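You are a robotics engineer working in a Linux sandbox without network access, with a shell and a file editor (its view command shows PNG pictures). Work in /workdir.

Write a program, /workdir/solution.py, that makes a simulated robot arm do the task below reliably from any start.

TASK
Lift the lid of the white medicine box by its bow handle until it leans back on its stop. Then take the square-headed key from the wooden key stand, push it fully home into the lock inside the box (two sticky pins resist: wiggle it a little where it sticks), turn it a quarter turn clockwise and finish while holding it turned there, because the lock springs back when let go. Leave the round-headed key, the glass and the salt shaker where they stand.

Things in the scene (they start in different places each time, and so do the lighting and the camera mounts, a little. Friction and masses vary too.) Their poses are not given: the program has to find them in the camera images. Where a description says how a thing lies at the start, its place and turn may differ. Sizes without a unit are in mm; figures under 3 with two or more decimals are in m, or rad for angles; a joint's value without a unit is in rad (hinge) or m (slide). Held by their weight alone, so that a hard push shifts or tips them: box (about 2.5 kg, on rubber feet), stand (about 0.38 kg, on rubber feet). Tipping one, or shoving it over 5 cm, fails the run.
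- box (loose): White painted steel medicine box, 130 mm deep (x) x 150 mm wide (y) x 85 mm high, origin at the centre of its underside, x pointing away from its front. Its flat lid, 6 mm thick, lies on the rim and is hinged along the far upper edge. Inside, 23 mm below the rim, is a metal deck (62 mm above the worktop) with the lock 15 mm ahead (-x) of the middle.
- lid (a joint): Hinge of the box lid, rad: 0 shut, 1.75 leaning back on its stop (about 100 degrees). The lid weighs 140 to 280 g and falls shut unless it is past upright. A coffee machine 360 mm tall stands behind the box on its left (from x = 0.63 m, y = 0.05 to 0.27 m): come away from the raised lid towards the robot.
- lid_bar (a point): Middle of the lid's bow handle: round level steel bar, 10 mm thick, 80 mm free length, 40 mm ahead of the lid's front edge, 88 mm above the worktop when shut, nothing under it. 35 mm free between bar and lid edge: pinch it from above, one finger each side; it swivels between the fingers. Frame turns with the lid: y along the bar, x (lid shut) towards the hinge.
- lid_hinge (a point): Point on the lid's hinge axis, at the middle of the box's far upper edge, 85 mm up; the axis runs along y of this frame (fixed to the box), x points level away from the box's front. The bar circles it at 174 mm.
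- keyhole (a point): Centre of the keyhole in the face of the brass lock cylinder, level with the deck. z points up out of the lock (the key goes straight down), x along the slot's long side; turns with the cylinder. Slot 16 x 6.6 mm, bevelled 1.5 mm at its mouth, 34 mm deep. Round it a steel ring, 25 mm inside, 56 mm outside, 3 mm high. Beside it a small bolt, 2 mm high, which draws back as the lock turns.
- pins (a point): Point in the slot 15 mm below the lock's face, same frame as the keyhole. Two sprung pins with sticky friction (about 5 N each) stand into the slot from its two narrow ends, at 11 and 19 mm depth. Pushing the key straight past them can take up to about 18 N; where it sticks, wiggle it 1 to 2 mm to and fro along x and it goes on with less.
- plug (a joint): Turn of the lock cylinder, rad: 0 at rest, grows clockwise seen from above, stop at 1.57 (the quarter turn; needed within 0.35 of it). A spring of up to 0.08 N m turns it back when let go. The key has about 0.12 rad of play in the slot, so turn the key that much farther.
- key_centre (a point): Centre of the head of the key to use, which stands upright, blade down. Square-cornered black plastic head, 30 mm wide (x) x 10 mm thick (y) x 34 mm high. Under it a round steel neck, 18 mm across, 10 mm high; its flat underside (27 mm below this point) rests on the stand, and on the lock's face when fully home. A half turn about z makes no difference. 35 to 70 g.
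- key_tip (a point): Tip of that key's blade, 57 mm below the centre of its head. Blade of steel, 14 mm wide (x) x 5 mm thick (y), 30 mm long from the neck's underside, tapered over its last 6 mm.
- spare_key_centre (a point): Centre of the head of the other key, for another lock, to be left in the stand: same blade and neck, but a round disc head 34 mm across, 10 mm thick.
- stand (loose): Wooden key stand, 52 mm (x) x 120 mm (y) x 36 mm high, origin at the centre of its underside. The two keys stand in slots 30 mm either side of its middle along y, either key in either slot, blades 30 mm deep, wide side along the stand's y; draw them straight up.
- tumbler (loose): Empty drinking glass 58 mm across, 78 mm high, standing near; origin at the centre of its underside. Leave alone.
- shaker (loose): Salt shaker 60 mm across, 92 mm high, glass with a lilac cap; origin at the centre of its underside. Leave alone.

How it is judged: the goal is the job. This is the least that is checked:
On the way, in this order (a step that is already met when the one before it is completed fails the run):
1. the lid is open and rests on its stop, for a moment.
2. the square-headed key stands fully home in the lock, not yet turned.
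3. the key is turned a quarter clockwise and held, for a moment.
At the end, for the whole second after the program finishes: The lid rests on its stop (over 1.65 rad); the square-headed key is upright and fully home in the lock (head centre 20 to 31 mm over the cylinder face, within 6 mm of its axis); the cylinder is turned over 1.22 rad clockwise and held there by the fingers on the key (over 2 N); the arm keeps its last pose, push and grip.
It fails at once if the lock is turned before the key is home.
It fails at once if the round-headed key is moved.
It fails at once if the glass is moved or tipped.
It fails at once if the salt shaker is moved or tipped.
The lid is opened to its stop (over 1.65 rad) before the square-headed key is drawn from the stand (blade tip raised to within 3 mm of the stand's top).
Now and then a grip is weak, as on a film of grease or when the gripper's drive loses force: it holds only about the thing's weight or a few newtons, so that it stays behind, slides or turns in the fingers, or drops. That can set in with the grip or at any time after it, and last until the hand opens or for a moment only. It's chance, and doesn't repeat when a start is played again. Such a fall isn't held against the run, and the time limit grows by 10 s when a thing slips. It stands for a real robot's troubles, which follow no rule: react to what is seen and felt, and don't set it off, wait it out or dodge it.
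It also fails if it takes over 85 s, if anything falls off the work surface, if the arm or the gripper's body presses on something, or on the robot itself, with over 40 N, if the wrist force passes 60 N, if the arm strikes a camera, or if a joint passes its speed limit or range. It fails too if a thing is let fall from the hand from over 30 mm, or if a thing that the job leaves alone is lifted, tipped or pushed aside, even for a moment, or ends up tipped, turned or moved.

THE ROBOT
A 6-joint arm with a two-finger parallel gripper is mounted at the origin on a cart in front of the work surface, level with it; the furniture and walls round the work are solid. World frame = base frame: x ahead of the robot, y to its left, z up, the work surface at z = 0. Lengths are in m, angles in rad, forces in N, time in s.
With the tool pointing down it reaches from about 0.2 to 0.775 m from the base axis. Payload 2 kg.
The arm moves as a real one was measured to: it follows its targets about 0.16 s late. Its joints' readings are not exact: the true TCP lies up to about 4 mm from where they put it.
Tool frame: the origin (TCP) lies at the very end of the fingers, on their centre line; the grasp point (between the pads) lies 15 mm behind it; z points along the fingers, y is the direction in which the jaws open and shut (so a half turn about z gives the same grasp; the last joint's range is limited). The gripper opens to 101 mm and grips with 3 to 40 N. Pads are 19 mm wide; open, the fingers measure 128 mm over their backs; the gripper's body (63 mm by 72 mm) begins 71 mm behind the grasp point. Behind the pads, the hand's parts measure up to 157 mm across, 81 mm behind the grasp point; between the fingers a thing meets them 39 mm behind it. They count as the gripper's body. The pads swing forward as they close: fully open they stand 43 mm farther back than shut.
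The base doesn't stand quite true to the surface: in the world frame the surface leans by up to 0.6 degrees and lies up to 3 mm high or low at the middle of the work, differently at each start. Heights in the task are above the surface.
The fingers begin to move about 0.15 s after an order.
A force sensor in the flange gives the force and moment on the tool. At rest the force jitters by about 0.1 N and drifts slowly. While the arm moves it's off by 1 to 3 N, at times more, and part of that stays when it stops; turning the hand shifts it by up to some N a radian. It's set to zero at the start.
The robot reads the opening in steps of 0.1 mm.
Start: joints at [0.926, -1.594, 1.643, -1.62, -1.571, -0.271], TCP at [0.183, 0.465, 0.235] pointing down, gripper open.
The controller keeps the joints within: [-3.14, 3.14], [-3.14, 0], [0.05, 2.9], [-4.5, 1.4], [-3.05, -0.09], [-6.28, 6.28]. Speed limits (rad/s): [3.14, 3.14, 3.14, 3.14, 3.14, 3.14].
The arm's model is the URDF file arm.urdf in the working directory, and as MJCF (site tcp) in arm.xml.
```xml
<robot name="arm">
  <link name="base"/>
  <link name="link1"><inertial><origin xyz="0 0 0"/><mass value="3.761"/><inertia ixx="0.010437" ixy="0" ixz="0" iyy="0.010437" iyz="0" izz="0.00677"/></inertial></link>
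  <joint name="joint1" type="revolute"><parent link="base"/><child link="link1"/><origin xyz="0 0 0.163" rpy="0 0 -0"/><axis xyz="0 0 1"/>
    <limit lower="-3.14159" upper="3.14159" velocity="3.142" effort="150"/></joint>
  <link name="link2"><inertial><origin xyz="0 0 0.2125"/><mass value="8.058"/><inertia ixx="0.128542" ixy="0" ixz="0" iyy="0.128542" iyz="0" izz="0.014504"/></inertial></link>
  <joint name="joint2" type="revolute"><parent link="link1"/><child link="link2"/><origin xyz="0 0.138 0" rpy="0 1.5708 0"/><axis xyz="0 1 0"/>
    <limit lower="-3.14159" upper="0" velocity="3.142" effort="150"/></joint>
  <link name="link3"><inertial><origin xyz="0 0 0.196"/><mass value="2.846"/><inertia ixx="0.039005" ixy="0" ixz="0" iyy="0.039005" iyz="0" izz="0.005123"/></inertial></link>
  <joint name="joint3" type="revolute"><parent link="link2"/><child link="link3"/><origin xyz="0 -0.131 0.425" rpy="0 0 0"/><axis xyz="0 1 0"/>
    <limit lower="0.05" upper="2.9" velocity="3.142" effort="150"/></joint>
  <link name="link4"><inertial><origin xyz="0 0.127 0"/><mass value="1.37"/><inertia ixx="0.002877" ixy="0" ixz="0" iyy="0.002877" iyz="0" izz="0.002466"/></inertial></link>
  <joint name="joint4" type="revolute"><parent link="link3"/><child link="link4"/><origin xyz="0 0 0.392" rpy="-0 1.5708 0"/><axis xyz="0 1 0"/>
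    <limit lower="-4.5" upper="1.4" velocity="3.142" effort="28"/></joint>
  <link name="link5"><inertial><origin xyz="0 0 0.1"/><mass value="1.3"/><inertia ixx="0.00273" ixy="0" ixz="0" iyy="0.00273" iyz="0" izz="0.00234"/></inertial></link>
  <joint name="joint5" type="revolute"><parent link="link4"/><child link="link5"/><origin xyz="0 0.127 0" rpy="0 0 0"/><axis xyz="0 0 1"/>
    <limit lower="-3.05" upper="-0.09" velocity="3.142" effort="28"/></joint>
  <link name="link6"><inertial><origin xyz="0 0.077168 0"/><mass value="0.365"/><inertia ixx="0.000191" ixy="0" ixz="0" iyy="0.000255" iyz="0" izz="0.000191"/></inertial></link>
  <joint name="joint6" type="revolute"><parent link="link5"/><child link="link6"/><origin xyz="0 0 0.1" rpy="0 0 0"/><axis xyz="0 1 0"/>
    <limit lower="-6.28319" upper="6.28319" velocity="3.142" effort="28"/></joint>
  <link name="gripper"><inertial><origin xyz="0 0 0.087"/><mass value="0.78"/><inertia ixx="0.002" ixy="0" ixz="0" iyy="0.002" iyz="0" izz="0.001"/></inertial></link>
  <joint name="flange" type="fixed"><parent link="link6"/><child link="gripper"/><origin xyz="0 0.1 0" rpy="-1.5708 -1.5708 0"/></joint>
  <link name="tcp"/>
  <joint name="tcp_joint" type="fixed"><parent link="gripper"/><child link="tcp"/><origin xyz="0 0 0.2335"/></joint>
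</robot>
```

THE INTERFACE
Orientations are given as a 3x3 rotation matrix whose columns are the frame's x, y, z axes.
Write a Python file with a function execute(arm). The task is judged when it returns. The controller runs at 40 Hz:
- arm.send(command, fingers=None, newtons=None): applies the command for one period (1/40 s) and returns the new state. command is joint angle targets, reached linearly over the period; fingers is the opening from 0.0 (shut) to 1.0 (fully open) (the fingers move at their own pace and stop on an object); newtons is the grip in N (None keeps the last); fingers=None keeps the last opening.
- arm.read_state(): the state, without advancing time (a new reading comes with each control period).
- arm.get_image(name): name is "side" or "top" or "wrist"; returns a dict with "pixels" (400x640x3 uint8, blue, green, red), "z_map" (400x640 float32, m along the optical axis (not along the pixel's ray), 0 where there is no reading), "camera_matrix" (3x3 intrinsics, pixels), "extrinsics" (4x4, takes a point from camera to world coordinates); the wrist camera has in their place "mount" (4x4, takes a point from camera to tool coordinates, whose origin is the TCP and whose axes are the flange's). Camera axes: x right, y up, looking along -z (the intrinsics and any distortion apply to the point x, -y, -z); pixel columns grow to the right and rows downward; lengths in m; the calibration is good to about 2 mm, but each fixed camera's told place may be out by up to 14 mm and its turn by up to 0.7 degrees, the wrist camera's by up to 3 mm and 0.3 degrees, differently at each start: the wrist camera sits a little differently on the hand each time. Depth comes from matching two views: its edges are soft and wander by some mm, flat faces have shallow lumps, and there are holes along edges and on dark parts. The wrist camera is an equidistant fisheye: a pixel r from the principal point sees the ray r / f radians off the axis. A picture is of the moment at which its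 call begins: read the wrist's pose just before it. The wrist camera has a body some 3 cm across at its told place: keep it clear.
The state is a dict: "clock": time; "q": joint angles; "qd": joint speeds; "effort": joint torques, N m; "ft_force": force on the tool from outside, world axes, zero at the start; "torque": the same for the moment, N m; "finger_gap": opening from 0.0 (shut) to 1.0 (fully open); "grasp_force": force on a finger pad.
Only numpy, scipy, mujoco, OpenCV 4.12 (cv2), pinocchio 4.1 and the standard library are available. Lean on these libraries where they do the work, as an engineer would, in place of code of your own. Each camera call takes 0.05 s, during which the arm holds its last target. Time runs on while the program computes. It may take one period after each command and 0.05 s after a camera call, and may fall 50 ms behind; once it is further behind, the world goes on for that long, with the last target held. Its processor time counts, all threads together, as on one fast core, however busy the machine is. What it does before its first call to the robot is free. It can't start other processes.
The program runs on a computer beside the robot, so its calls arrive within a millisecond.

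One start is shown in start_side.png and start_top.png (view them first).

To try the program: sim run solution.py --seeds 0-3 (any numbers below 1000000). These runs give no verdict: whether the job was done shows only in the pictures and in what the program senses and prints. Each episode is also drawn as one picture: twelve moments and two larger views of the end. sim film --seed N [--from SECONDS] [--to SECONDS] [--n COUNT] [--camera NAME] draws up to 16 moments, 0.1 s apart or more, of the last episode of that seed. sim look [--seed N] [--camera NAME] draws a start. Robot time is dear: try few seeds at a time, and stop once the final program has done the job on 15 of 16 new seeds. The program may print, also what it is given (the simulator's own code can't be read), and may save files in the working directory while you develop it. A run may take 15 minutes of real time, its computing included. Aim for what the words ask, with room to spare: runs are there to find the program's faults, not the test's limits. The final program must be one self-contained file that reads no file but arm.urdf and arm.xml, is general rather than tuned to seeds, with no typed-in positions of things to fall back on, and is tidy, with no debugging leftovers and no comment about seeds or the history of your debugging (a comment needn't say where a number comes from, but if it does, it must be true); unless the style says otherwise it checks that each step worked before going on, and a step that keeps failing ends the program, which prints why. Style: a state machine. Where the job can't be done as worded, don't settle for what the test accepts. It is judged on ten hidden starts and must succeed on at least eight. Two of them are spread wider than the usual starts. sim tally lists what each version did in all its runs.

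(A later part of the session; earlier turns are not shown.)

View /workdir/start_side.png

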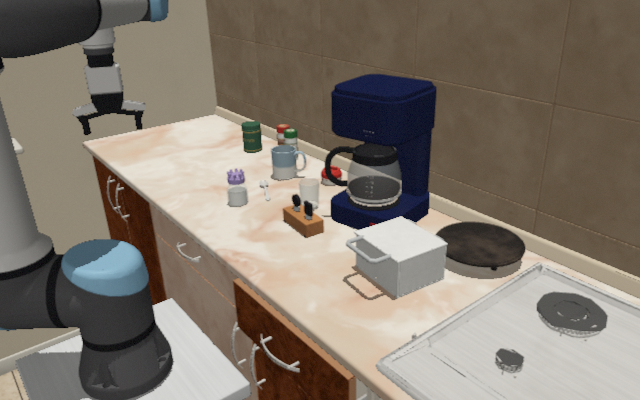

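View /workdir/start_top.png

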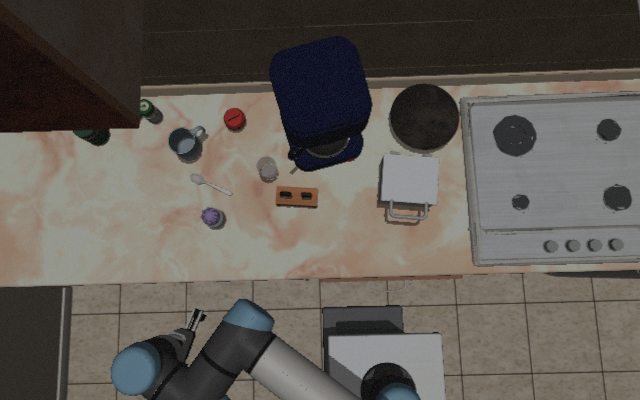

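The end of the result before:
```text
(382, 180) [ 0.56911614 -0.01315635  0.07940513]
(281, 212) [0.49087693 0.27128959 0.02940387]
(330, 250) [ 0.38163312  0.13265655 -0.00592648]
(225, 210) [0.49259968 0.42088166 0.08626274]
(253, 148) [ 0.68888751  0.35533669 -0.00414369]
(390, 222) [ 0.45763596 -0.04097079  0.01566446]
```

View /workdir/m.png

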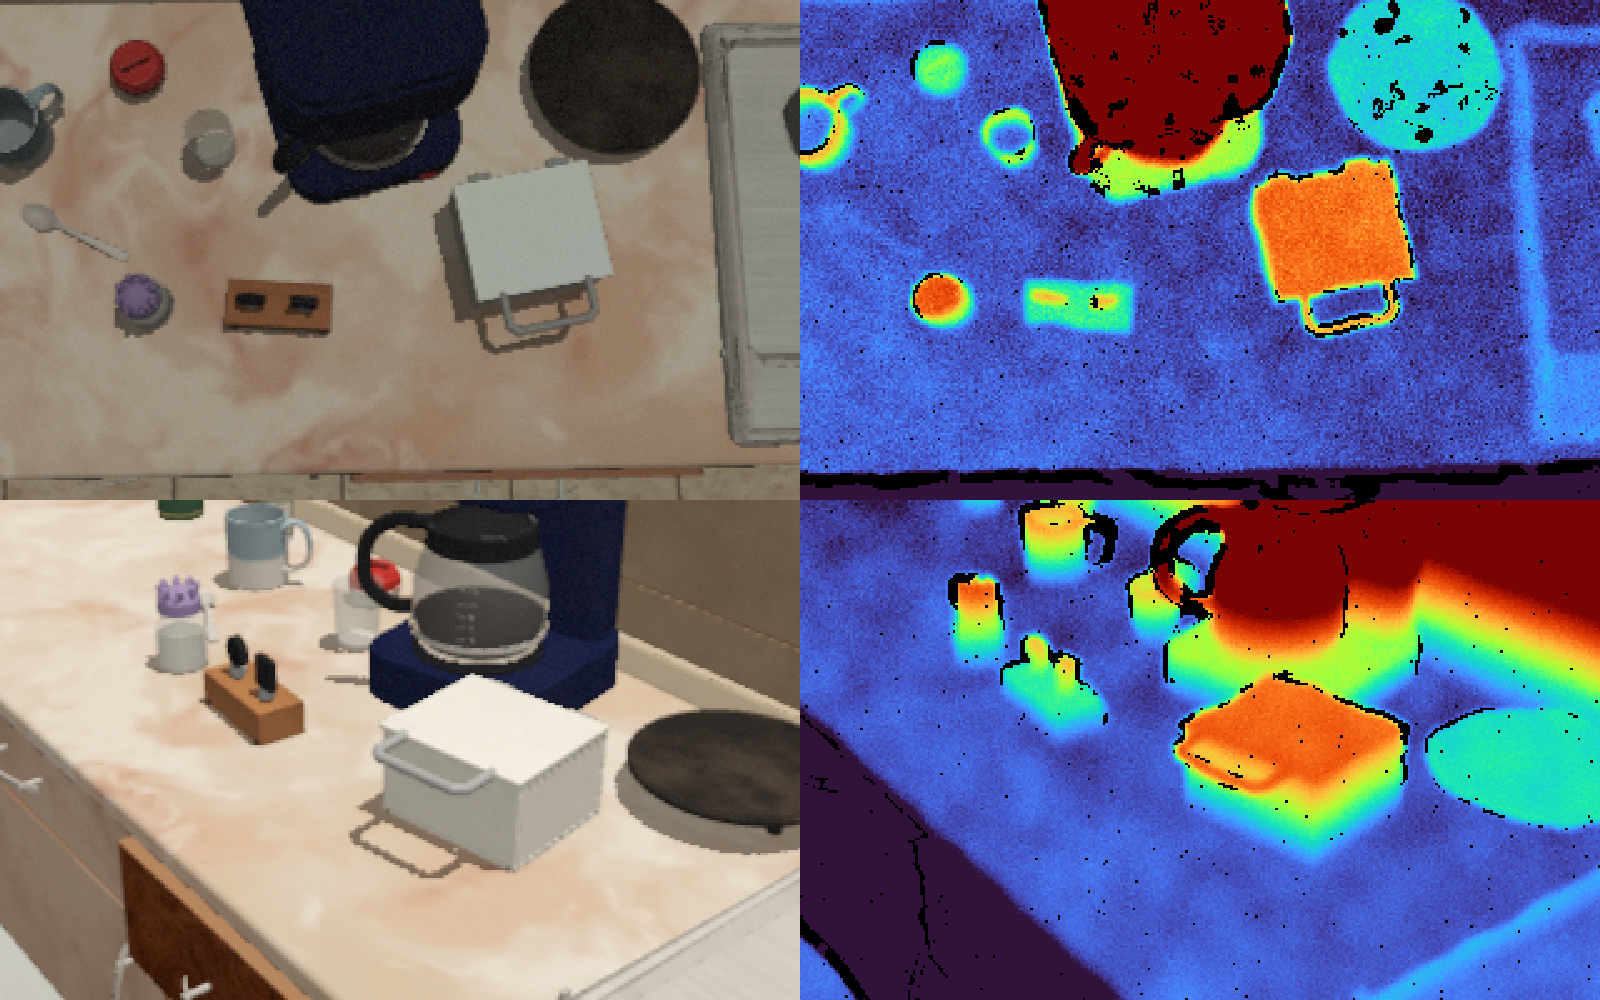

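```bash
cd /workdir; cat > dev/base.py <<'E'
import os
import cv2
import mujoco
import numpy as np
from scipy.optimize import least_squares
from scipy.spatial.transform import Rotation
cv2.setNumThreads(1)
DT=1/40
UP=np.array([0,0,1.])
def rot_z(a): return Rotation.from_rotvec([0,0,a]).as_matrix()
def down(yaw): return rot_z(yaw)@np.diag([1.,-1,-1])
def ease(s): return s**3*(10-15*s+6*s*s)
class Robot:
    def __init__(self,arm):
        self.arm=arm
        self.model=mujoco.MjModel.from_xml_path('/workdir/arm.xml'); self.data=mujoco.MjData(self.model)
        self.state=arm.read_state(); self.q=np.array(self.state['q']); self.p,self.R=self.fk(self.q); self.log=[]
    def fk(self,q):
        self.data.qpos[:]=q; mujoco.mj_kinematics(self.model,self.data)
        return self.data.site_xpos[0].copy(),self.data.site_xmat[0].reshape(3,3).copy()
    def ik(self,p,R,q):
        J=np.zeros((6,6))
        for _ in range(20):
            p0,R0=self.fk(q); e=np.r_[p-p0,Rotation.from_matrix(R@R0.T).as_rotvec()]
            if np.abs(e).max()<1e-6: break
            mujoco.mj_comPos(self.model,self.data); mujoco.mj_jacSite(self.model,self.data,J[:3],J[3:],0)
            q=q+np.linalg.solve(J.T@J+1e-6*np.eye(6),J.T@e)
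        return q
    def step(self,p=None,R=None,fingers=None,newtons=None):
        if p is not None:
            self.p=np.array(p); self.R=self.R if R is None else R; self.q=self.ik(self.p,self.R,self.q)
        self.state=self.arm.send(self.q,fingers,newtons)
        self.log.append(dict(self.state,cmd=self.q.copy()))
    def wait(self,t,**k):
        for _ in range(round(t/DT)): self.step(**k)
    def move(self,p,R=None,v=.3,w=1.3,**k):
        R=self.R if R is None else R; p0,R0=self.p,self.R
        rv=Rotation.from_matrix(R@R0.T).as_rotvec(); d=np.linalg.norm(p-p0)
        T=max(d/v,np.linalg.norm(rv)/w,np.sqrt(5.8*d/2.0),.2); n=int(np.ceil(T/DT))
        for i in range(1,n+1):
            s=ease(i/n); self.step(p0+s*(p-p0),Rotation.from_rotvec(s*rv).as_matrix()@R0,**k)
    def shot(self,name='wrist'):
        s=self.arm.read_state(); p,R=self.fk(s['q']); im=self.arm.get_image(name); im['p'],im['R'],im['s']=p,R,s
        return im
def cloud(im):
    K=im['camera_matrix'];z=im['z_map'];v,u=np.mgrid[:400,:640]
    return np.stack([(u-K[0,2])/K[0,0]*z,-(v-K[1,2])/K[1,1]*z,-z],-1)@im['extrinsics'][:3,:3].T+im['extrinsics'][:3,3]
def coarse(im):
    P=cloud(im); ok=(im['z_map']>0)&(P[...,0]>.33)&(P[...,0]<.8)&(np.abs(P[...,1]-.1)<.5)
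    Q=P[ok][::7]; c=np.zeros(3); A=np.c_[Q[:,:2],np.ones(len(Q))]
    for tol in(.03,.012,.006):
        m=np.abs(Q[:,2]-A@c)<tol; c=np.linalg.lstsq(A[m],Q[m,2],rcond=None)[0]
    h=P[...,2]-P[...,:2]@c[:2]-c[2]
    res=[]
    for lo,hi,size,k in((.078,.104,(.13,.15),7),(.022,.085,(.052,.12),5)):
        m=cv2.morphologyEx((ok&(h>lo)&(h<hi)).astype('uint8'),cv2.MORPH_CLOSE,np.ones((3,3)))
        m=cv2.morphologyEx(m,cv2.MORPH_OPEN,cv2.getStructuringElement(2,(k+2,k+2)))
        n,lab=cv2.connectedComponents(m);best=None
        for i in range(1,n):
            q=P[(lab==i)&ok][:,:2].astype('float32')
            if len(q)<100: continue
            cc,s,a=cv2.minAreaRect(q); a=np.radians(a)
            if s[0]>s[1]: s=s[::-1];a+=np.pi/2
            e=np.abs(np.array(s)-size).sum()
            if best is None or e<best[0]: best=(e,np.array(cc),(a+np.pi/2)%np.pi-np.pi/2,s)
        res.append(best)
    return res
E
cat > dev/t1.py <<'E'
import pickle,time
def execute(arm):
    r=Robot(arm); D={}
    D['top']=r.shot('top'); D['side']=r.shot('side')
    box,st=coarse(D['top']); print(box,st)
    S=np.r_[st[1],0];Rs=rot_z(st[2]); B=np.r_[box[1],0];Rb=rot_z(box[2])
    r.move(S+Rs@[-.11,-.02,.13],down(st[2]+np.pi/2)); r.wait(.4); D['s1']=r.shot()
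    r.move(S+Rs@[-.11,-.02,.07]); r.wait(.4); D['s2']=r.shot()
    r.move(S+Rs@[0,-.03,.10]); r.wait(.4); D['s3']=r.shot()
    r.move(S+Rs@[0,-.03,.16],fingers=.35); r.wait(.6); D['s4']=r.shot()
    r.move(B+Rb@[-.105,0,.16],down(box[2]+np.pi/2),fingers=1.); r.wait(.4); D['b1']=r.shot()
    r.move(B+Rb@[-.04,-.05,.14]); r.wait(.4); D['b2']=r.shot()
    r.move(B+Rb@[-.105,0,.12],fingers=0.); r.wait(1.); D['b3']=r.shot()
    D['log']=r.log; D['box']=box; D['st']=st
    pickle.dump(D,open('/workdir/data/t1_%d.pkl'%time.time(),'wb'))
E
cat dev/base.py dev/t1.py > dev/run.py
python3 -c "
import sys,pickle,glob;sys.path.insert(0,'dev');from base import *
print(coarse(pickle.load(open(glob.glob('data/start_*')[0],'rb'))['top']))" && sim run dev/run.py --seeds 4,6; ls data
```

```text
[(np.float64(0.012501002550125123), array([ 0.56732678, -0.0143442 ]), np.float64(0.16436437694626527), (0.1361876279115677, 0.15631337463855743)), (np.float64(0.005103821188211448), array([0.4937562 , 0.27248809]), np.float64(-0.06260865354083656), (0.05435842648148537, 0.12274539470672607))]
seed 4: ran (9.9 s)
  peaks (forces smoothed over 0.04 s; joint_speed as a share of its limit): {'wrist_N': 1.78, 'joint_speed': 0.45}
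  printed:
    (np.float64(0.008299086689949026), array([ 0.55164802, -0.13029727]), np.float64(-0.16612226300279964), (0.13728217780590057, 0.14898309111595154)) (np.float64(0.004648132503032691), array([0.4866206 , 0.18642223]), np.float64(-0.24731418831409968), (0.05613253265619278, 0.1205155998468399))
seed 6: ran (10.07 s)
  peaks (forces smoothed over 0.04 s; joint_speed as a share of its limit): {'wrist_N': 1.57, 'joint_speed': 0.44}
  printed:
    (np.float64(0.014829875230789186), array([ 0.55666083, -0.10880534]), np.float64(-0.028080636849904472), (0.14227955043315887, 0.1525503247976303)) (np.float64(0.007670044928789137), array([0.54034811, 0.25013131]), np.float64(-0.1802320899322023), (0.055819373577833176, 0.11614932864904404))
seed 4 drawn, picture: /workdir/pics/film_3_4.png
seed 6 drawn, picture: /workdir/pics/film_3_6.png
2 run
start_23458742.pkl
t1_1799223545.pkl
t1_1799223546.pkl
```

```bash
cd /workdir; cat > dev/v1.py <<'E'
import sys;sys.path.insert(0,'dev')
from base import *
import pickle,glob
def wcloud(im):
    K=im['camera_matrix'];z=im['z_map'];v,u=np.mgrid[:400,:640]
    x=(u-K[0,2])/K[0,0];y=(v-K[1,2])/K[1,1];r=np.hypot(x,y)+1e-9;t=np.tan(r)/r
    P=np.stack([x*t*z,-y*t*z,-z],-1)@im['mount'][:3,:3].T+im['mount'][:3,3]
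    return P@im['R'].T+im['p']
if __name__=='__main__':
  for j,f in enumerate(sorted(glob.glob('data/t1_*'))):
    D=pickle.load(open(f,'rb'));rows=[]
    for k in['s1','s2','s3','s4','b1','b2','b3']:
        im=D[k];P=wcloud(im)
        h=cv2.applyColorMap(np.clip((P[...,2]+.02)/.13*255,0,255).astype('uint8'),cv2.COLORMAP_TURBO);h[im['z_map']==0]=0
        rows.append(np.vstack([im['pixels'],h]))
    cv2.imwrite(f'm{j}.png',np.vstack([np.hstack(rows[1:4]),np.hstack(rows[4:7])]))
    L=D['log'];np.set_printoptions(precision=4,suppress=True,linewidth=160)
    if j==0:
      for l in L[::8]:print(round(l['clock'],2),l['q']-l['cmd'],l['ft_force'],l['torque'],round(l['finger_gap'],3))
E
python3 dev/v1.py
```

View /workdir/m0.png

View /workdir/m1.png

```text
0.12 [ 0.0001  0.     -0.0001  0.      0.      0.0001] [ 0.2043 -0.0136 -0.0929] [ 0.0008 -0.0009 -0.0067] 1.0
0.33 [ 0.0315  0.0111 -0.023   0.0119  0.0001  0.04  ] [-0.8335  0.3458 -0.3151] [ 0.0846  0.1292 -0.0087] 1.0
0.53 [ 0.1116  0.0256 -0.0669  0.0408  0.0002  0.1412] [-2.1626  1.049   0.6352] [ 0.1461  0.1985 -0.0254] 1.0
0.72 [ 0.1628  0.0008 -0.0641  0.0628  0.0001  0.2068] [-1.2772  1.1398  1.2976] [ 0.0833  0.1018 -0.0127] 1.0
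0.93 [ 0.1333 -0.0348 -0.0237  0.0584 -0.0001  0.1731] [-0.8653  0.9169 -0.0681] [-0.0575 -0.0595 -0.0229] 1.0
1.12 [ 0.0582 -0.0265 -0.0009  0.0278 -0.0002  0.0782] [ 0.4765 -0.1002 -0.0302] [-0.1695 -0.1475 -0.0233] 1.0
1.32 [ 0.0081 -0.004   0.0003  0.0042 -0.0001  0.0118] [ 0.1233 -0.2196 -0.0517] [-0.0721 -0.0573 -0.0194] 1.0
1.52 [ 0.0006 -0.0003  0.      0.0004 -0.      0.0011] [-1.2859  0.5069  0.6566] [ 0.0051  0.037  -0.0325] 1.0
1.77 [ 0.     -0.002  -0.0047  0.0066 -0.      0.0001] [-1.4112  0.4397  0.1082] [ 0.0179  0.0484 -0.0277] 1.0
1.98 [ 0.     -0.0309 -0.055   0.0843  0.      0.    ] [-1.3088  0.0456  1.7636] [-0.0198  0.0157 -0.0344] 1.0
2.17 [-0.     -0.0104 -0.0159  0.0275 -0.     -0.    ] [-1.3512 -0.2294 -1.3307] [-0.0182  0.0453 -0.0471] 1.0
2.38 [-0.     -0.0008 -0.0015  0.0027  0.      0.    ] [-0.8317  0.2246 -0.2206] [-0.0001  0.026  -0.0123] 1.0
2.62 [ 0.0006 -0.0008  0.0012 -0.0004  0.      0.0006] [-0.3936  0.1303  0.3678] [ 0.0044  0.0122 -0.0141] 1.0
2.83 [ 0.0294 -0.041   0.0693 -0.0279  0.0001  0.029 ] [-2.7355 -0.2345  0.0041] [ 0.068   0.2737 -0.027 ] 1.0
3.02 [ 0.0356 -0.0624  0.1069 -0.0446  0.      0.0353] [-1.7337  0.3856 -0.2898] [ 0.0276  0.0367 -0.0379] 1.0
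3.23 [ 0.0071 -0.0141  0.0247 -0.011  -0.0001  0.0077] [0.2939 0.2929 0.767 ] [-0.0347 -0.1424 -0.0306] 1.0
3.42 [ 0.0005 -0.0012  0.0022 -0.0011 -0.      0.0007] [-1.0237  0.1116 -0.2317] [ 0.0079  0.0282 -0.0237] 1.0
3.67 [ 0.      0.0006  0.0014 -0.0021 -0.      0.    ] [-1.18   -0.0532 -0.6386] [ 0.0068  0.0435 -0.029 ] 1.0
3.88 [-0.      0.022   0.0525 -0.073   0.      0.    ] [-1.1827  0.1752 -1.5298] [ 0.0135  0.0445 -0.0266] 0.939
4.08 [-0.      0.0076  0.024  -0.0326 -0.     -0.    ] [-1.3571  0.154   1.3258] [ 0.0247  0.0332 -0.0131] 0.712
4.28 [ 0.      0.0006  0.0022 -0.0033 -0.     -0.    ] [-0.9908  0.4018 -0.3487] [ 0.0214  0.047  -0.0149] 0.384
4.47 [ 0.      0.0001  0.0002 -0.0004 -0.      0.    ] [-0.7004 -0.1248 -0.7105] [ 0.022   0.0469 -0.023 ] 0.35
4.72 [ 0.0001  0.0001 -0.0001 -0.     -0.      0.0001] [-0.907  -0.1187 -0.8394] [ 0.0094  0.0455 -0.0272] 0.35
4.92 [ 0.0274  0.0228 -0.027   0.0044  0.0001  0.0345] [-0.3039  1.2171 -0.232 ] [ 0.167   0.0002 -0.0066] 0.432
5.12 [ 0.1018  0.0696 -0.0778  0.0084  0.0002  0.126 ] [ 0.6173  1.3708 -1.1423] [ 0.254  -0.0033 -0.0194] 0.683
5.33 [ 0.1641  0.0746 -0.0761  0.0015  0.0001  0.1994] [-0.6145  1.258  -1.33  ] [ 0.1266  0.0148 -0.0072] 0.914
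5.53 [ 0.1481  0.035  -0.0334 -0.0017 -0.0001  0.1789] [-1.0128  0.2209  1.3362] [-0.1082  0.061  -0.0091] 1.0
5.72 [ 0.0639  0.0068 -0.0064 -0.0006 -0.0002  0.0783] [-1.8445 -0.1777  0.7106] [-0.2214  0.1039  0.0027] 1.0
5.92 [ 0.0079  0.0007 -0.0006 -0.0001 -0.0001  0.0106] [-1.7542 -0.0123  0.6121] [-0.0923  0.0592 -0.0303] 1.0
6.12 [ 0.0006  0.0001 -0.0001 -0.     -0.      0.001 ] [-1.4187  0.9241 -0.1494] [0.0172 0.0345 0.0113] 1.0
6.38 [ 0.0017 -0.0112  0.0072  0.004  -0.      0.0017] [-1.2763  1.4428  0.1137] [ 0.0614  0.0745 -0.0002] 1.0
6.58 [ 0.0119 -0.0897  0.0646  0.0243  0.      0.0116] [-2.4806  1.239   0.2527] [ 0.1423  0.1916 -0.0127] 1.0
6.78 [ 0.0047 -0.0404  0.0323  0.0083 -0.      0.0049] [-0.5248 -0.3152  0.4261] [-0.123  -0.1051 -0.0375] 1.0
6.97 [ 0.0003 -0.0037  0.0032  0.0008 -0.      0.0005] [-1.694   0.4521  0.408 ] [-0.0048  0.0169 -0.0152] 1.0
7.17 [ 0.     -0.0003  0.0003  0.0001 -0.      0.0001] [-2.3956  0.0131  0.7615] [ 0.0036  0.0527 -0.0412] 1.0
7.42 [-0.0061  0.0449 -0.0633  0.0182 -0.     -0.006 ] [0.2229 0.3043 0.7898] [-0.1238 -0.1334  0.0007] 0.973
7.62 [-0.0112  0.0704 -0.0928  0.0226  0.     -0.011 ] [-0.3517  0.1063  0.0271] [ 0.0054  0.025  -0.0126] 0.78
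7.83 [-0.0017  0.0111 -0.0148  0.0038  0.     -0.0019] [-1.6505  0.8037 -0.0076] [ 0.1047  0.1383 -0.0088] 0.469
8.03 [-0.0001  0.0009 -0.0013  0.0004  0.     -0.0002] [-1.3485 -0.1241  0.3999] [-0.0042  0.0403 -0.0342] 0.195
8.22 [-0.      0.0001 -0.0001  0.      0.     -0.    ] [-1.3686 -0.142   0.3533] [-0.0138  0.0292 -0.0339] 0.0
8.43 [-0.  0. -0.  0. -0.  0.] [-1.5506  0.1376  0.267 ] [ 0.0014  0.0321 -0.0326] -0.0
8.62 [-0.  0. -0. -0. -0. -0.] [-1.2961 -0.3523  0.48  ] [ 0.0016  0.0315 -0.0384] -0.0
```

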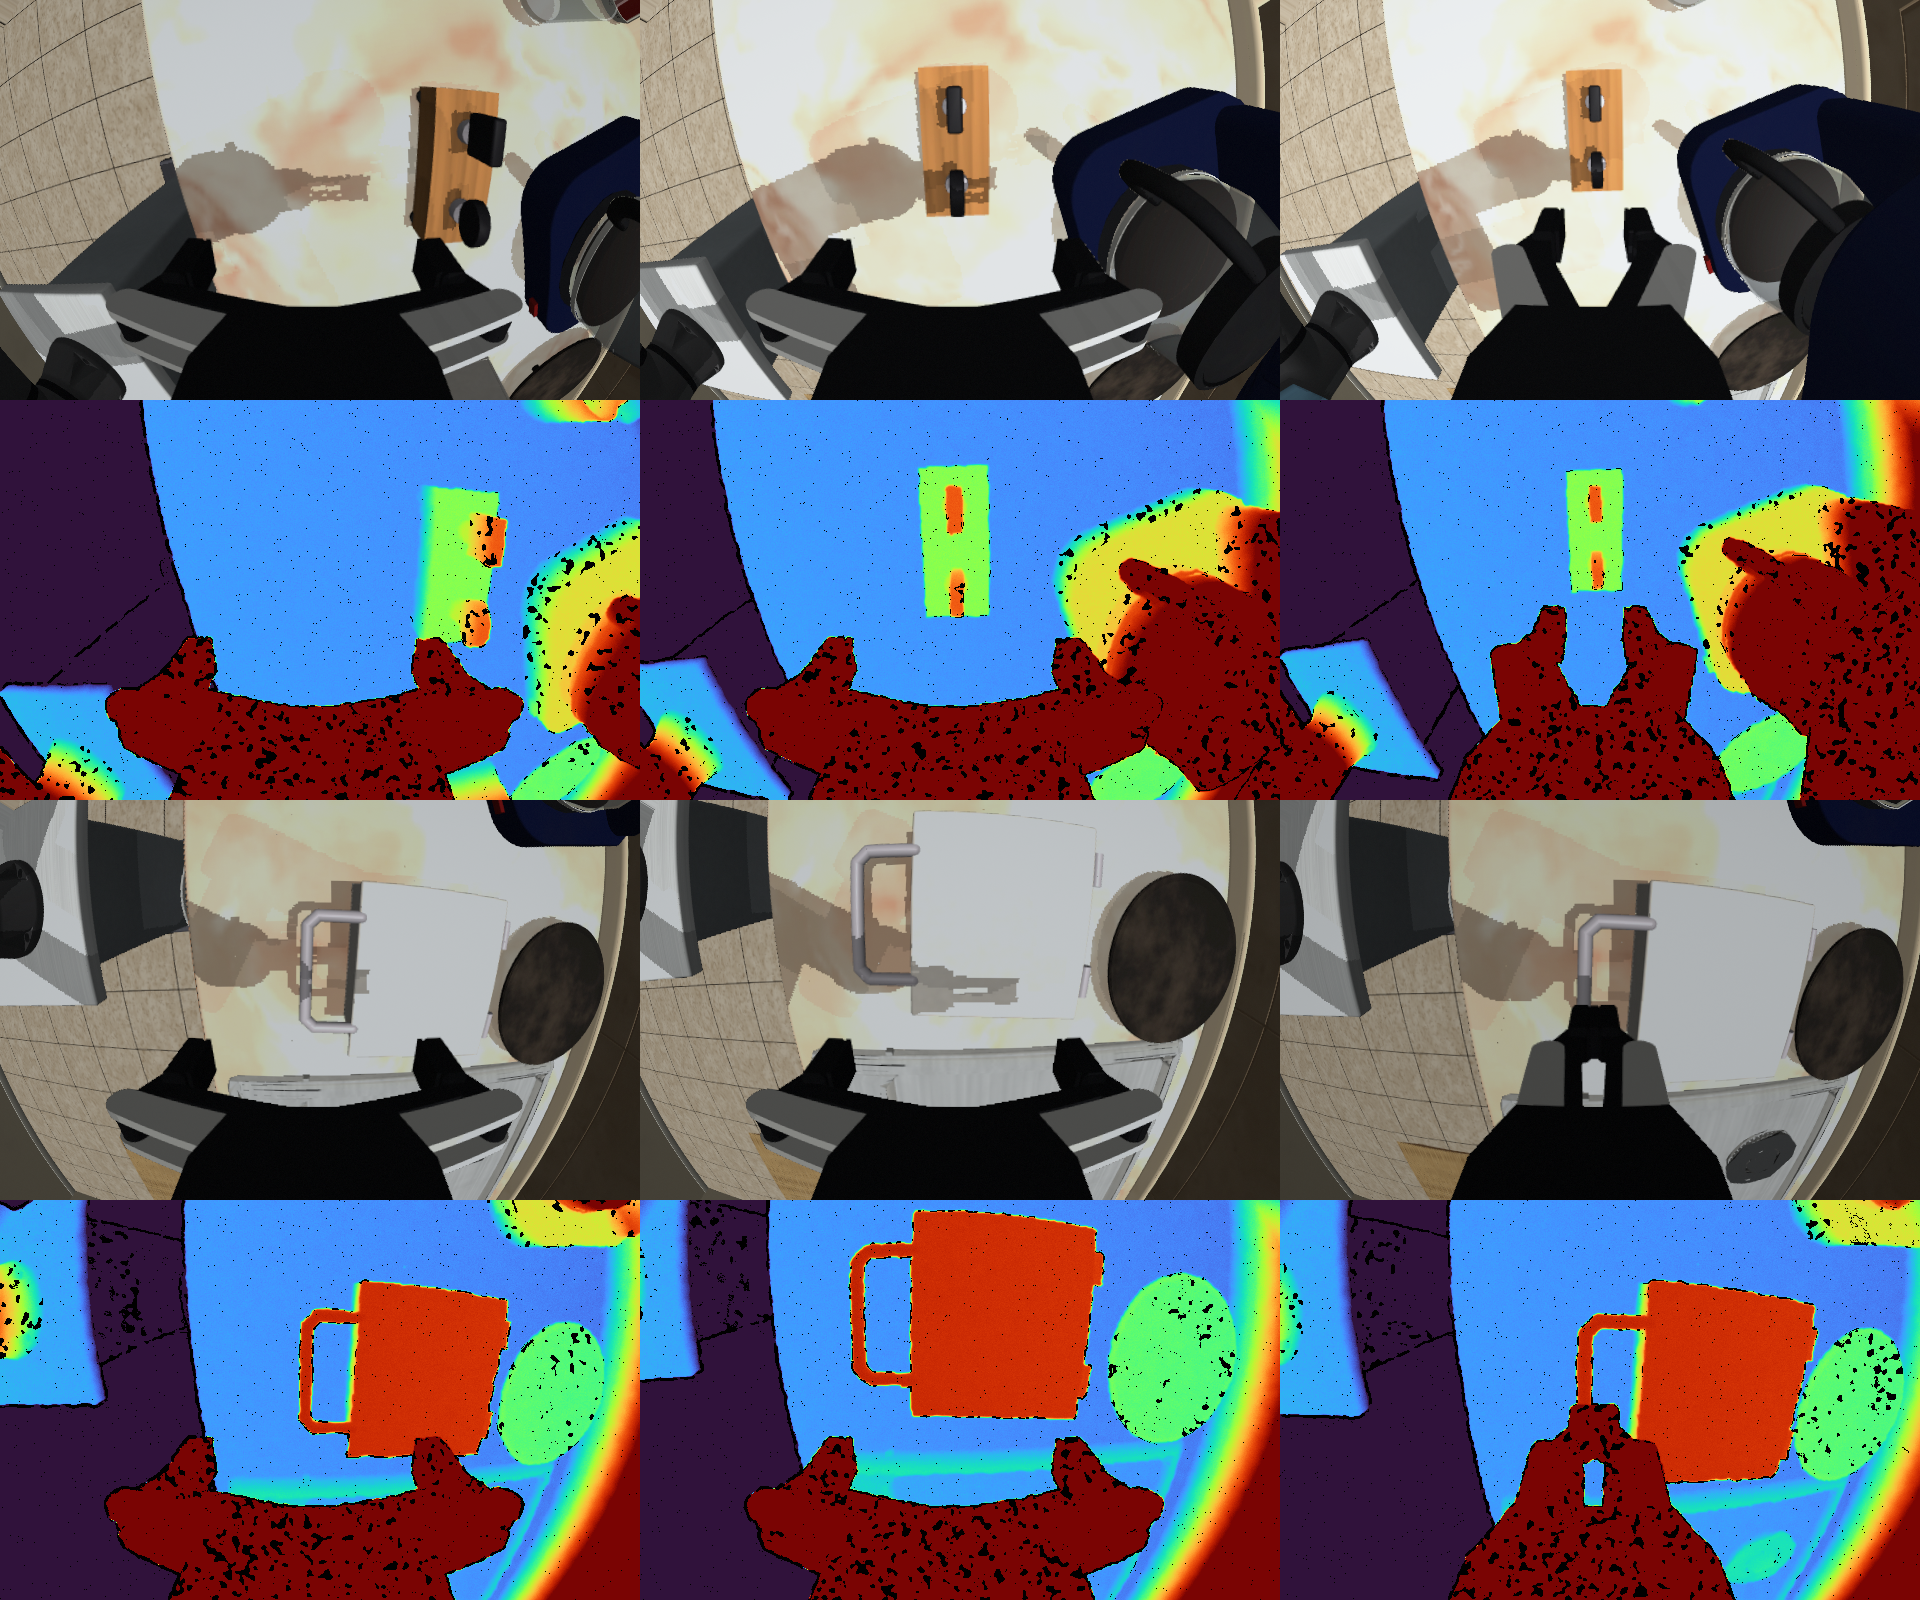

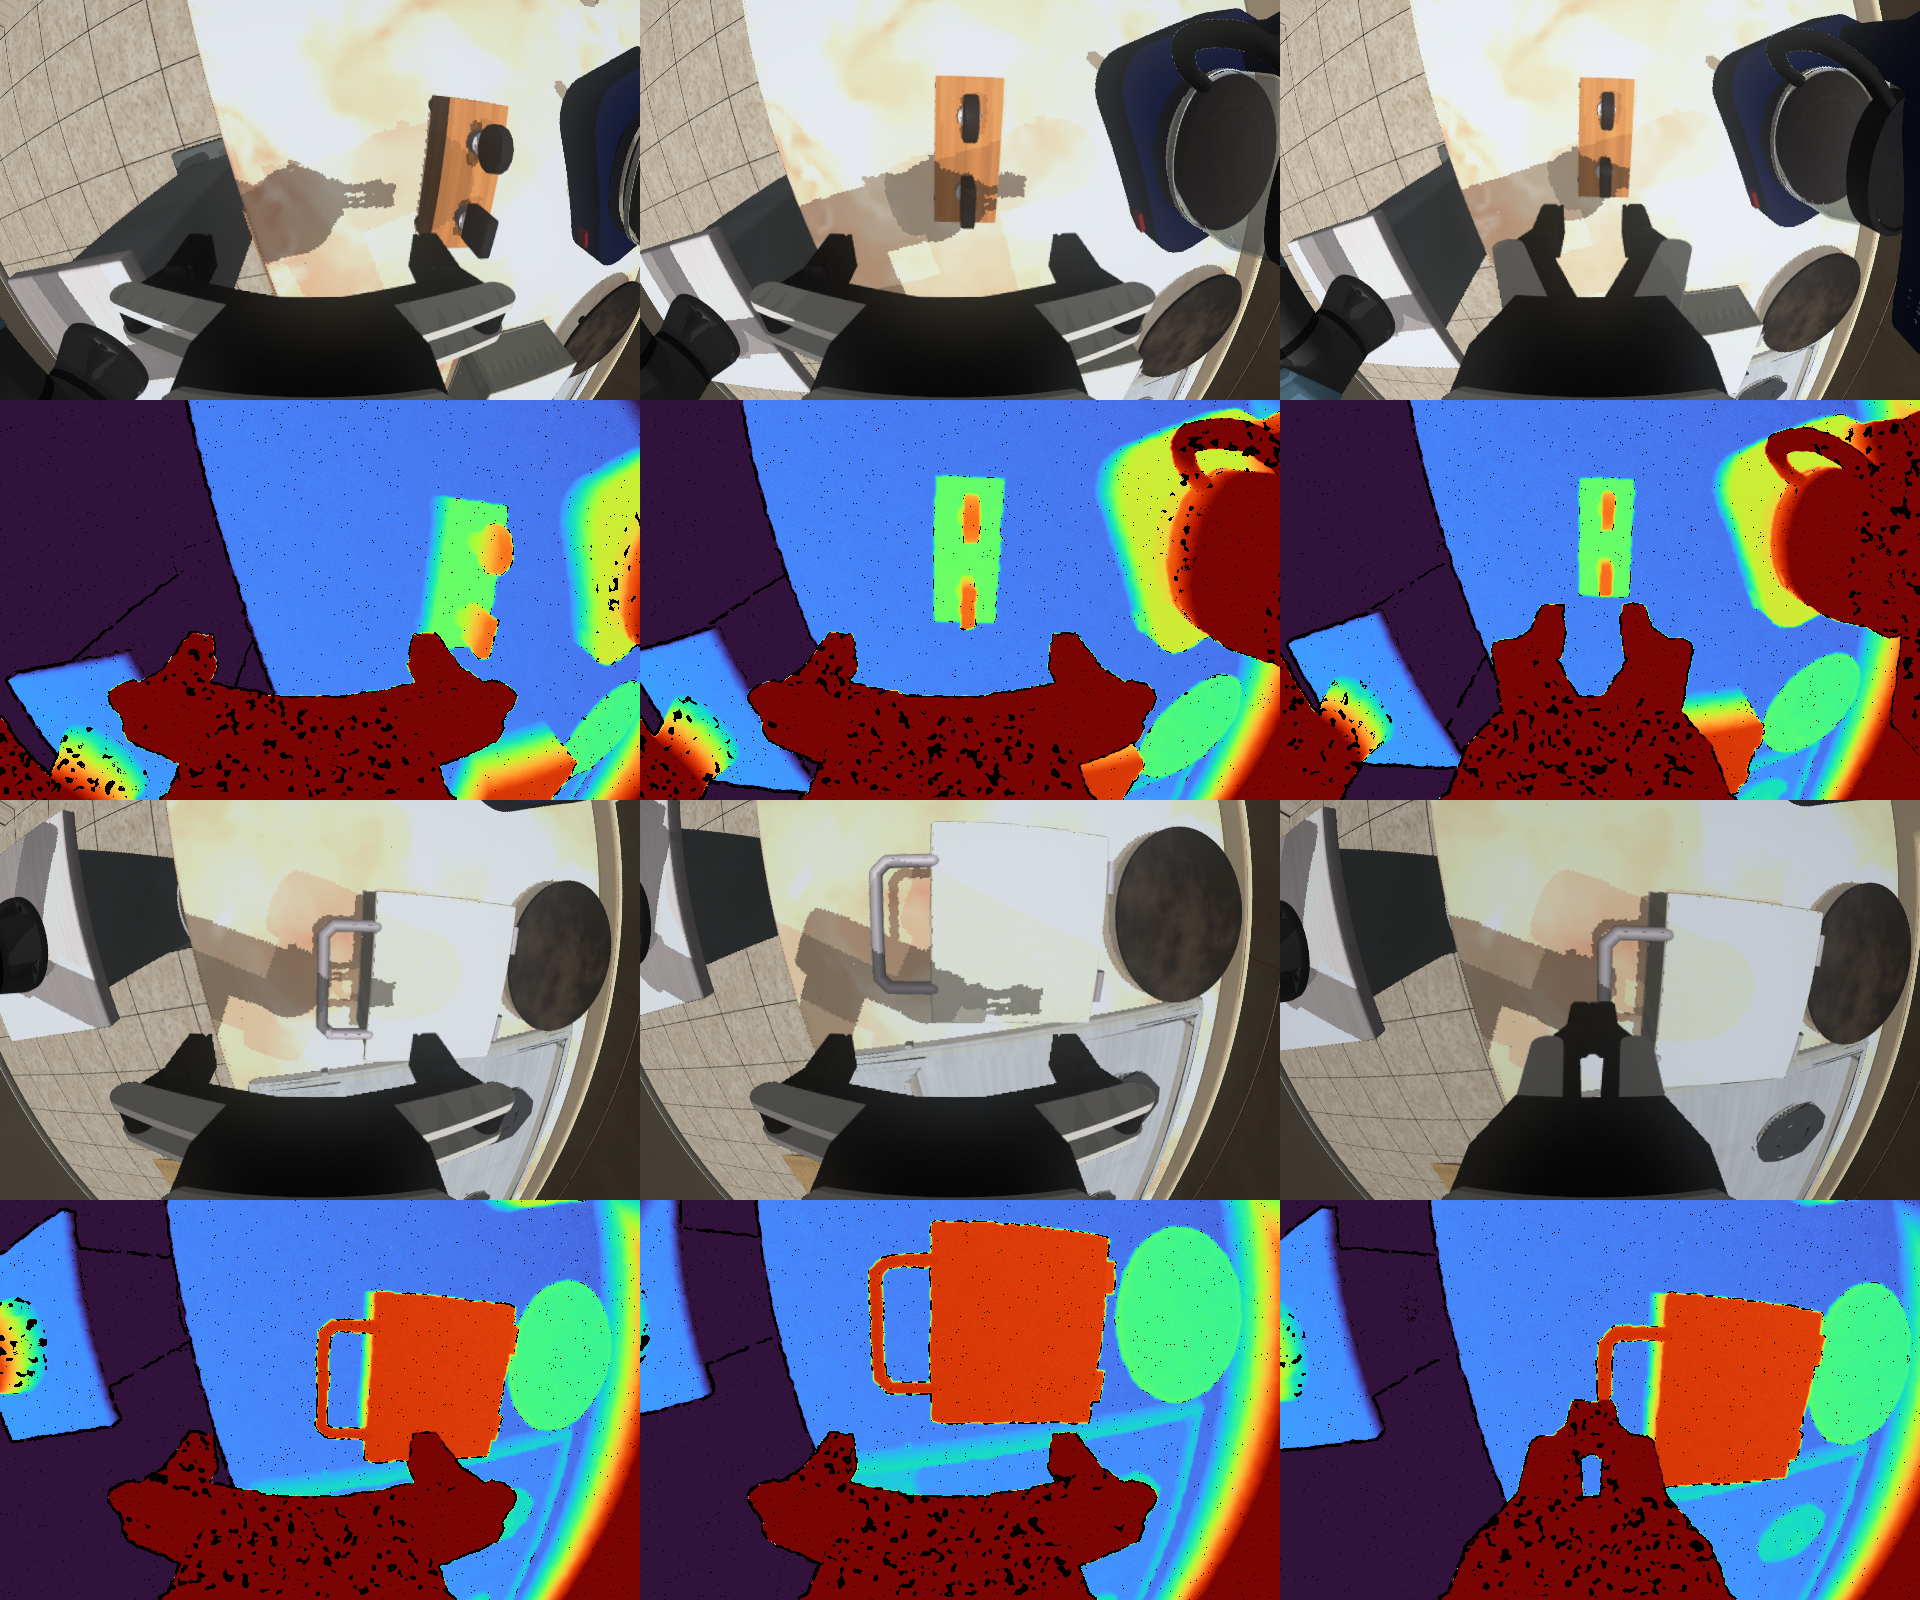

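```bash
cd /workdir; cat > dev/fit.py <<'E'
def rays(im):
    K=im['camera_matrix'];v,u=np.mgrid[:400,:640]
    x=(u-K[0,2])/K[0,0];y=(v-K[1,2])/K[1,1];r=np.hypot(x,y)+1e-9;t=np.tan(r)/r
    return np.stack([x*t,-y*t,-np.ones_like(x)],-1)@(im['R']@im['mount'][:3,:3]).T, im['R']@im['mount'][:3,3]+im['p']
def fit_top(im,c,yaw,size,h):
    d,o=rays(im);z=im['z_map'];P=o+d*z[...,None]
    L=(P[...,:2]-c)@rot_z(yaw)[:2,:2]; half=np.array(size)/2
    near=(np.abs(L)<half+.025).all(-1)
    inner=(np.abs(L)<half-.005).all(-1)&(z>0)&(np.abs(P[...,2]-h)<.015)
    top=np.median(P[inner][:,2])
    m=((P[...,2]>top-.01)&(P[...,2]<top+.06)&near&(z>0)).astype('uint8')
    m=cv2.morphologyEx(m,cv2.MORPH_CLOSE,np.ones((5,5)))
    ct=max(cv2.findContours(m,cv2.RETR_EXTERNAL,cv2.CHAIN_APPROX_NONE)[0],key=cv2.contourArea)[:,0]
    e=d[ct[:,1],ct[:,0]];E=(o+e*((top-o[2])/e[:,2:]))[:,:2]
    def res(x): return (np.abs((E-x[:2])@rot_z(x[2])[:2,:2])-x[3:]).max(1)
    x=np.r_[c,yaw,half]
    for s in(.004,.001): x=least_squares(res,x,loss='cauchy',f_scale=s).x
    Q=P[inner];Q=Q[np.abs(Q[:,2]-top)<.004];pl=np.linalg.lstsq(np.c_[Q[:,:2]-c,np.ones(len(Q))],Q[:,2],rcond=None)[0]
    tb=np.median(P[near&(z>0)&(np.abs(P[...,2])<.015)][:,2])
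    return x[:2]*1e3,np.degrees(x[2]).round(2),x[3:]*2e3,round(top*1e3,1),round(tb*1e3,1),np.degrees(pl[:2]),np.mean(np.abs(res(x))<.002).round(2)
E
cat > dev/v2.py <<'E'
exec(open('dev/base.py').read());exec(open('dev/fit.py').read())
import pickle,glob
np.set_printoptions(precision=1,suppress=True,linewidth=160,legacy='1.25')
for f in sorted(glob.glob('data/t1_*')):
    D=pickle.load(open(f,'rb'));print(D['b1']['mount'][:3,3]*1e3,D['b1']['camera_matrix'])
    for k in['s1','s2','s3','s4']:print(k,fit_top(D[k],D['st'][1],D['st'][2],(.052,.12),.036))
    for k in['b1','b2','b3']:print(k,fit_top(D[k],D['box'][1],D['box'][2],(.13,.15),.091))
E
python3 dev/v2.py
```

```text
[  80.     3.1 -174.7] [[309.7   0.  316.5]
 [  0.  309.7 197. ]
 [  0.    0.    1. ]]
s1 (array([540.9, 251.4]), -8.88, array([ 54.6, 118.9]), 40.7, 4.5, array([ 0. , -0.3]), 0.99)
s2 (array([544.6, 251. ]), -8.85, array([ 63.6, 118.8]), 40.7, 4.5, array([-0.5, -0.2]), 0.66)
s3 (array([543. , 252.5]), -8.6, array([ 50.6, 119.3]), 41.0, 4.6, array([-0.6, -0.1]), 1.0)
s4 (array([542.8, 252.6]), -9.37, array([ 50.5, 117.8]), 41.0, 4.7, array([-0.5, -0.1]), 0.99)
b1 (array([ 551.6, -104.8]), -3.73, array([130.8, 149.9]), 94.7, 4.1, array([-0.7, -0. ]), 0.67)
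b2 (array([ 553.3, -104.6]), -3.63, array([130.7, 150.1]), 94.9, 4.9, array([-0.7, -0.1]), 0.77)
b3 (array([ 551.5, -104.5]), -3.64, array([131. , 150.4]), 94.7, 4.0, array([-0.7, -0.1]), 0.73)
[  80.     3.1 -174.7] [[309.7   0.  316.5]
 [  0.  309.7 197. ]
 [  0.    0.    1. ]]
s1 (array([494.5, 177.8]), -15.49, array([ 54.2, 119.1]), 36.2, 0.0, array([ 1. , -0.9]), 0.84)
s2 (array([498.8, 176.9]), -15.7, array([ 65.8, 119.1]), 36.3, 0.2, array([ 1. , -0.9]), 0.6)
s3 (array([496.2, 178.6]), -15.89, array([ 51. , 118.9]), 36.7, 0.4, array([ 0.4, -0.7]), 0.95)
s4 (array([496.6, 178.6]), -15.29, array([ 50.2, 118. ]), 36.6, 0.3, array([ 0.8, -0.8]), 1.0)
b1 (array([ 559.9, -134.3]), -9.95, array([131.4, 150.7]), 91.5, 0.4, array([-0.5, -0.2]), 0.6)
b2 (array([ 561.3, -134.1]), -10.33, array([130.9, 150.6]), 91.6, 1.0, array([-0.5, -0.2]), 0.7)
b3 (array([ 559.6, -133.9]), -10.11, array([131. , 150.5]), 91.5, 0.3, array([-0.5, -0.2]), 0.73)
```

```bash
cd /workdir; cat > dev/t2.py <<'E'
import pickle,time
def execute(arm):
    r=Robot(arm); D={}
    try: go(r,D)
    finally:
        D['log']=r.log
        pickle.dump(D,open('/workdir/data/t2_%d.pkl'%(time.time()*100),'wb'))
def go(r,D):
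    D['top']=r.shot('top'); D['w0']=r.shot()
    box,st=coarse(D['top'])
    S=np.r_[st[1],0];Rs=rot_z(st[2]); B=np.r_[box[1],0];Rb=rot_z(box[2])
    r.move(S+Rs@[-.13,-.03,.10],down(st[2]+np.pi/2),fingers=.3); r.wait(.4); D['s1']=r.shot()
    r.move(B+Rb@[-.04,-.05,.14],down(box[2]+np.pi/2)); r.wait(.4); D['b2']=r.shot()
    f=fit_top(D['b2'],box[1],box[2],(.13,.15),.091); print(f)
    B=np.r_[f[0]/1e3,f[3]/1e3-.091]; by=np.radians(f[1]);Rb=rot_z(by);D['B']=B,by
    R0=down(by+np.pi/2); H=B+Rb@[.069,0,.085]
    def pose(a):
        R=Rotation.from_rotvec(-Rb[:,1]*.35*a/1.75).as_matrix()@R0
        return H+Rb@[-.174*np.cos(a+.017),0,.174*np.sin(a+.017)]+R[:,2]*.013,R
    p,R=pose(0)
    r.move(p+UP*.04,R); r.move(p,v=.08); r.wait(.3); D['t0']=r.state['clock'];f0=r.state['ft_force']
    r.wait(.8,fingers=0,newtons=20); D['g']=r.shot()
    off=np.zeros(3)
    for i in range(20+140):
        a=1.72*ease(np.clip((i-20)/140,0,1)); p,R=pose(a); n=Rb@[-np.cos(a),0,np.sin(a)]
        F=r.state['ft_force']-f0; fr=F@n
        off+=n*np.sign(fr)*max(abs(fr)-2,0)*.0003*DT
        r.step(p+off,R)
        if np.linalg.norm(F)>25: print('force',a);return
    print('off',off); r.wait(.4); D['o']=r.shot(); r.wait(.6,fingers=.35); D['t1']=r.state['clock']
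    r.move(r.p-r.R[:,2]*.04); 
    r.move(B+Rb@[-.06,-.04,.27],R0);r.wait(.4); D['l1']=r.shot();D['side']=r.shot('side')
    r.move(B+Rb@[-.03,-.03,.12],down(by+np.pi));r.wait(.4); D['l2']=r.shot()
    r.move(S+Rs@[0,-.03,.13],down(st[2]+np.pi/2)); r.wait(.4); D['s3']=r.shot()
    f=fit_top(D['s3'],st[1],st[2],(.052,.12),.036); print(f)
    S=np.r_[f[0]/1e3,f[3]/1e3-.036]; sy=np.radians(f[1]);Rs=rot_z(sy);D['S']=S,sy
    side=1 if S[0]<.52 else -1
    K=S+Rs@[0,.03*side,.063]
    r.move(K+UP*.035,down(sy+np.pi/2)); r.wait(.3); D['k0']=r.shot(); r.move(K-UP*.013,v=.08); r.wait(.3); D['k1']=r.shot();D['t2']=r.state['clock']
    r.wait(1.,fingers=0,newtons=40); D['k2']=r.shot()
    r.move(r.p+UP*.04,v=.04);r.move(r.p+UP*.06);r.wait(.4);D['k3']=r.shot();D['t3']=r.state['clock']
    r.move(B+Rb@[-.015,0,.15],down(by+np.pi));r.wait(.4); D['h1']=r.shot();D['side2']=r.shot('side')
    r.move(B+Rb@[-.015,0,.115]);r.wait(.4); D['h2']=r.shot()
E
cat dev/base.py dev/fit.py dev/t2.py > dev/run.py; sim run dev/run.py --seeds 6
```

```text
seed 6: ran (7.07 s)
  peaks (forces smoothed over 0.04 s; joint_speed as a share of its limit): {'wrist_N': 40.12, 'joint_speed': 0.44}
  printed:
    (array([ 553.25114117, -104.52954885]), np.float64(-3.71), array([130.63561103, 150.15460401]), np.float64(94.9), np.float64(4.9), array([-0.66133853, -0.0593447 ]), np.float64(0.66))
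    force 0.0
seed 6 drawn, picture: /workdir/pics/film_4_6.png
1 run
```

```bash
cd /workdir; cat > dev/lg.py <<'E'
exec(open('dev/base.py').read())
import pickle,glob,sys
np.set_printoptions(precision=1,suppress=True,linewidth=180,sign=' ')
f=sorted(glob.glob(sys.argv[1]))[-1];D=pickle.load(open(f,'rb'))
class A:
    def read_state(s):return {'q':np.zeros(6)}
r=Robot(A())
for l in [l for l in D['log'] if float(sys.argv[2])<=l['clock']<=float(sys.argv[3])][::int(sys.argv[4])]:
    p,R=r.fk(l['q']);c,_=r.fk(l['cmd'])
    print('%.2f'%l['clock'],p*1e3,(c-p)*1e3,'yaw %.3f'%np.arctan2(R[1,0],R[0,0]),'F',l['ft_force'],'T',(l['torque']*1000).round().astype(int),'gap %.1f g %.1f'%(l['finger_gap']*101,l['grasp_force']))
E
python3 dev/lg.py 'data/t2_*' 4.5 7.1 2
python3 -c "
import pickle,glob,cv2,numpy as np
D=pickle.load(open(sorted(glob.glob('data/t2_*'))[-1],'rb'));cv2.imwrite('m.png',np.hstack([D[k]['pixels'] for k in('s1','g')]))"
```

View /workdir/m.png

```text
4.50 [448.8 -97.9  96.7] [ -0.3   0.1 -15.8] yaw 1.506 F [-1.  -0.3  0.4] T [ -7  15 -21] gap 30.3 g 0.0
4.55 [448.6 -97.8  91. ] [ -0.1   0.1 -11.8] yaw 1.506 F [-1.9  0.6  0.3] T [ -2  25 -11] gap 30.3 g 0.0
4.60 [448.5 -97.7  86.4] [ 0.   0.  -7.5] yaw 1.506 F [-1.9 -0.4  0.3] T [-15  41 -44] gap 30.3 g 0.0
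4.65 [448.4 -97.7  83.1] [ 0.1 -0.  -4.3] yaw 1.506 F [-1.4  0.2  0.1] T [ -9  30 -28] gap 30.3 g 0.0
4.70 [448.4 -97.7  81.2] [ 0.1 -0.  -2.4] yaw 1.506 F [-1.6  0.2 -0.1] T [ -4  37 -31] gap 30.3 g 0.0
4.75 [448.4 -97.7  80.1] [ 0.1 -0.  -1.3] yaw 1.506 F [-1.9 -0.1  0.4] T [ -9  40 -41] gap 30.3 g 0.0
4.80 [448.4 -97.7  79.5] [ 0.1 -0.  -0.7] yaw 1.506 F [-1.4 -0.   0.5] T [ -2  42 -38] gap 30.3 g 0.0
4.85 [448.5 -97.7  79.2] [ 0.  -0.  -0.3] yaw 1.506 F [-1.6  0.5  0.4] T [ 11  42 -17] gap 30.3 g 0.0
4.90 [448.5 -97.7  79. ] [ 0.  -0.  -0.2] yaw 1.506 F [-1.6  0.7  0.3] T [  7  51 -31] gap 30.3 g 0.0
4.95 [448.5 -97.7  79. ] [ 0.  -0.  -0.1] yaw 1.506 F [-1.6  0.5  0.3] T [ 12  49 -33] gap 30.3 g 0.0
5.00 [448.5 -97.7  78.9] [ 0. -0. -0.] yaw 1.506 F [-1.6  0.4  0.3] T [ 14  42 -37] gap 30.3 g 0.0
5.05 [448.5 -97.8  78.9] [ 0.  0. -0.] yaw 1.506 F [-1.9  0.5  0.4] T [ -5  52 -32] gap 30.3 g 0.0
5.10 [448.5 -97.7  78.9] [-0. -0. -0.] yaw 1.506 F [-1.7  0.5  0.3] T [  6  44 -40] gap 25.3 g 0.0
5.15 [448.5 -97.7  78.9] [ 0. -0.  0.] yaw 1.506 F [-1.7  0.6 -0.1] T [  5  47 -40] gap 18.9 g 0.0
5.20 [447.5 -97.8  78.7] [ 1.   0.   0.2] yaw 1.506 F [-27.6   3.5  23.3] T [1084 8587  -64] gap 13.3 g 13.1
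5.25 [446.5 -97.8  78.7] [ 2.   0.   0.1] yaw 1.506 F [-31.4   4.5  28.1] T [1464 9887  -64] gap 11.0 g 15.2
5.30 [446.4 -97.7  78.8] [ 2.1  0.   0.1] yaw 1.506 F [-31.1   4.7  27.1] T [1403 9825  -62] gap 10.8 g 15.1
5.35 [446.4 -97.7  78.8] [ 2.1 -0.   0. ] yaw 1.506 F [-31.3   4.5  26.8] T [1398 9825  -65] gap 10.6 g 15.2
5.40 [446.3 -97.7  78.8] [ 2.2 -0.   0. ] yaw 1.506 F [-31.4   4.7  27. ] T [1396 9835  -60] gap 10.6 g 15.2
5.45 [446.3 -97.7  78.8] [ 2.1  0.   0. ] yaw 1.506 F [-31.2   4.6  26.9] T [1406 9840  -60] gap 10.6 g 15.2
5.50 [446.3 -97.7  78.8] [ 2.2 -0.   0. ] yaw 1.506 F [-31.1   4.8  26.8] T [1395 9842  -70] gap 10.6 g 15.2
5.55 [446.3 -97.7  78.8] [ 2.2 -0.   0. ] yaw 1.506 F [-31.3   4.7  26.9] T [1401 9835  -57] gap 10.6 g 15.2
5.60 [446.3 -97.7  78.8] [ 2.2  0.   0. ] yaw 1.506 F [-31.6   4.7  26.6] T [1393 9839  -63] gap 10.6 g 15.2
5.65 [446.3 -97.7  78.8] [ 2.2  0.   0. ] yaw 1.506 F [-31.4   4.7  26.9] T [1402 9840  -67] gap 10.6 g 15.2
5.70 [446.3 -97.7  78.8] [ 2.2  0.   0. ] yaw 1.506 F [-31.5   4.9  26.7] T [1407 9843  -69] gap 10.6 g 15.2
```

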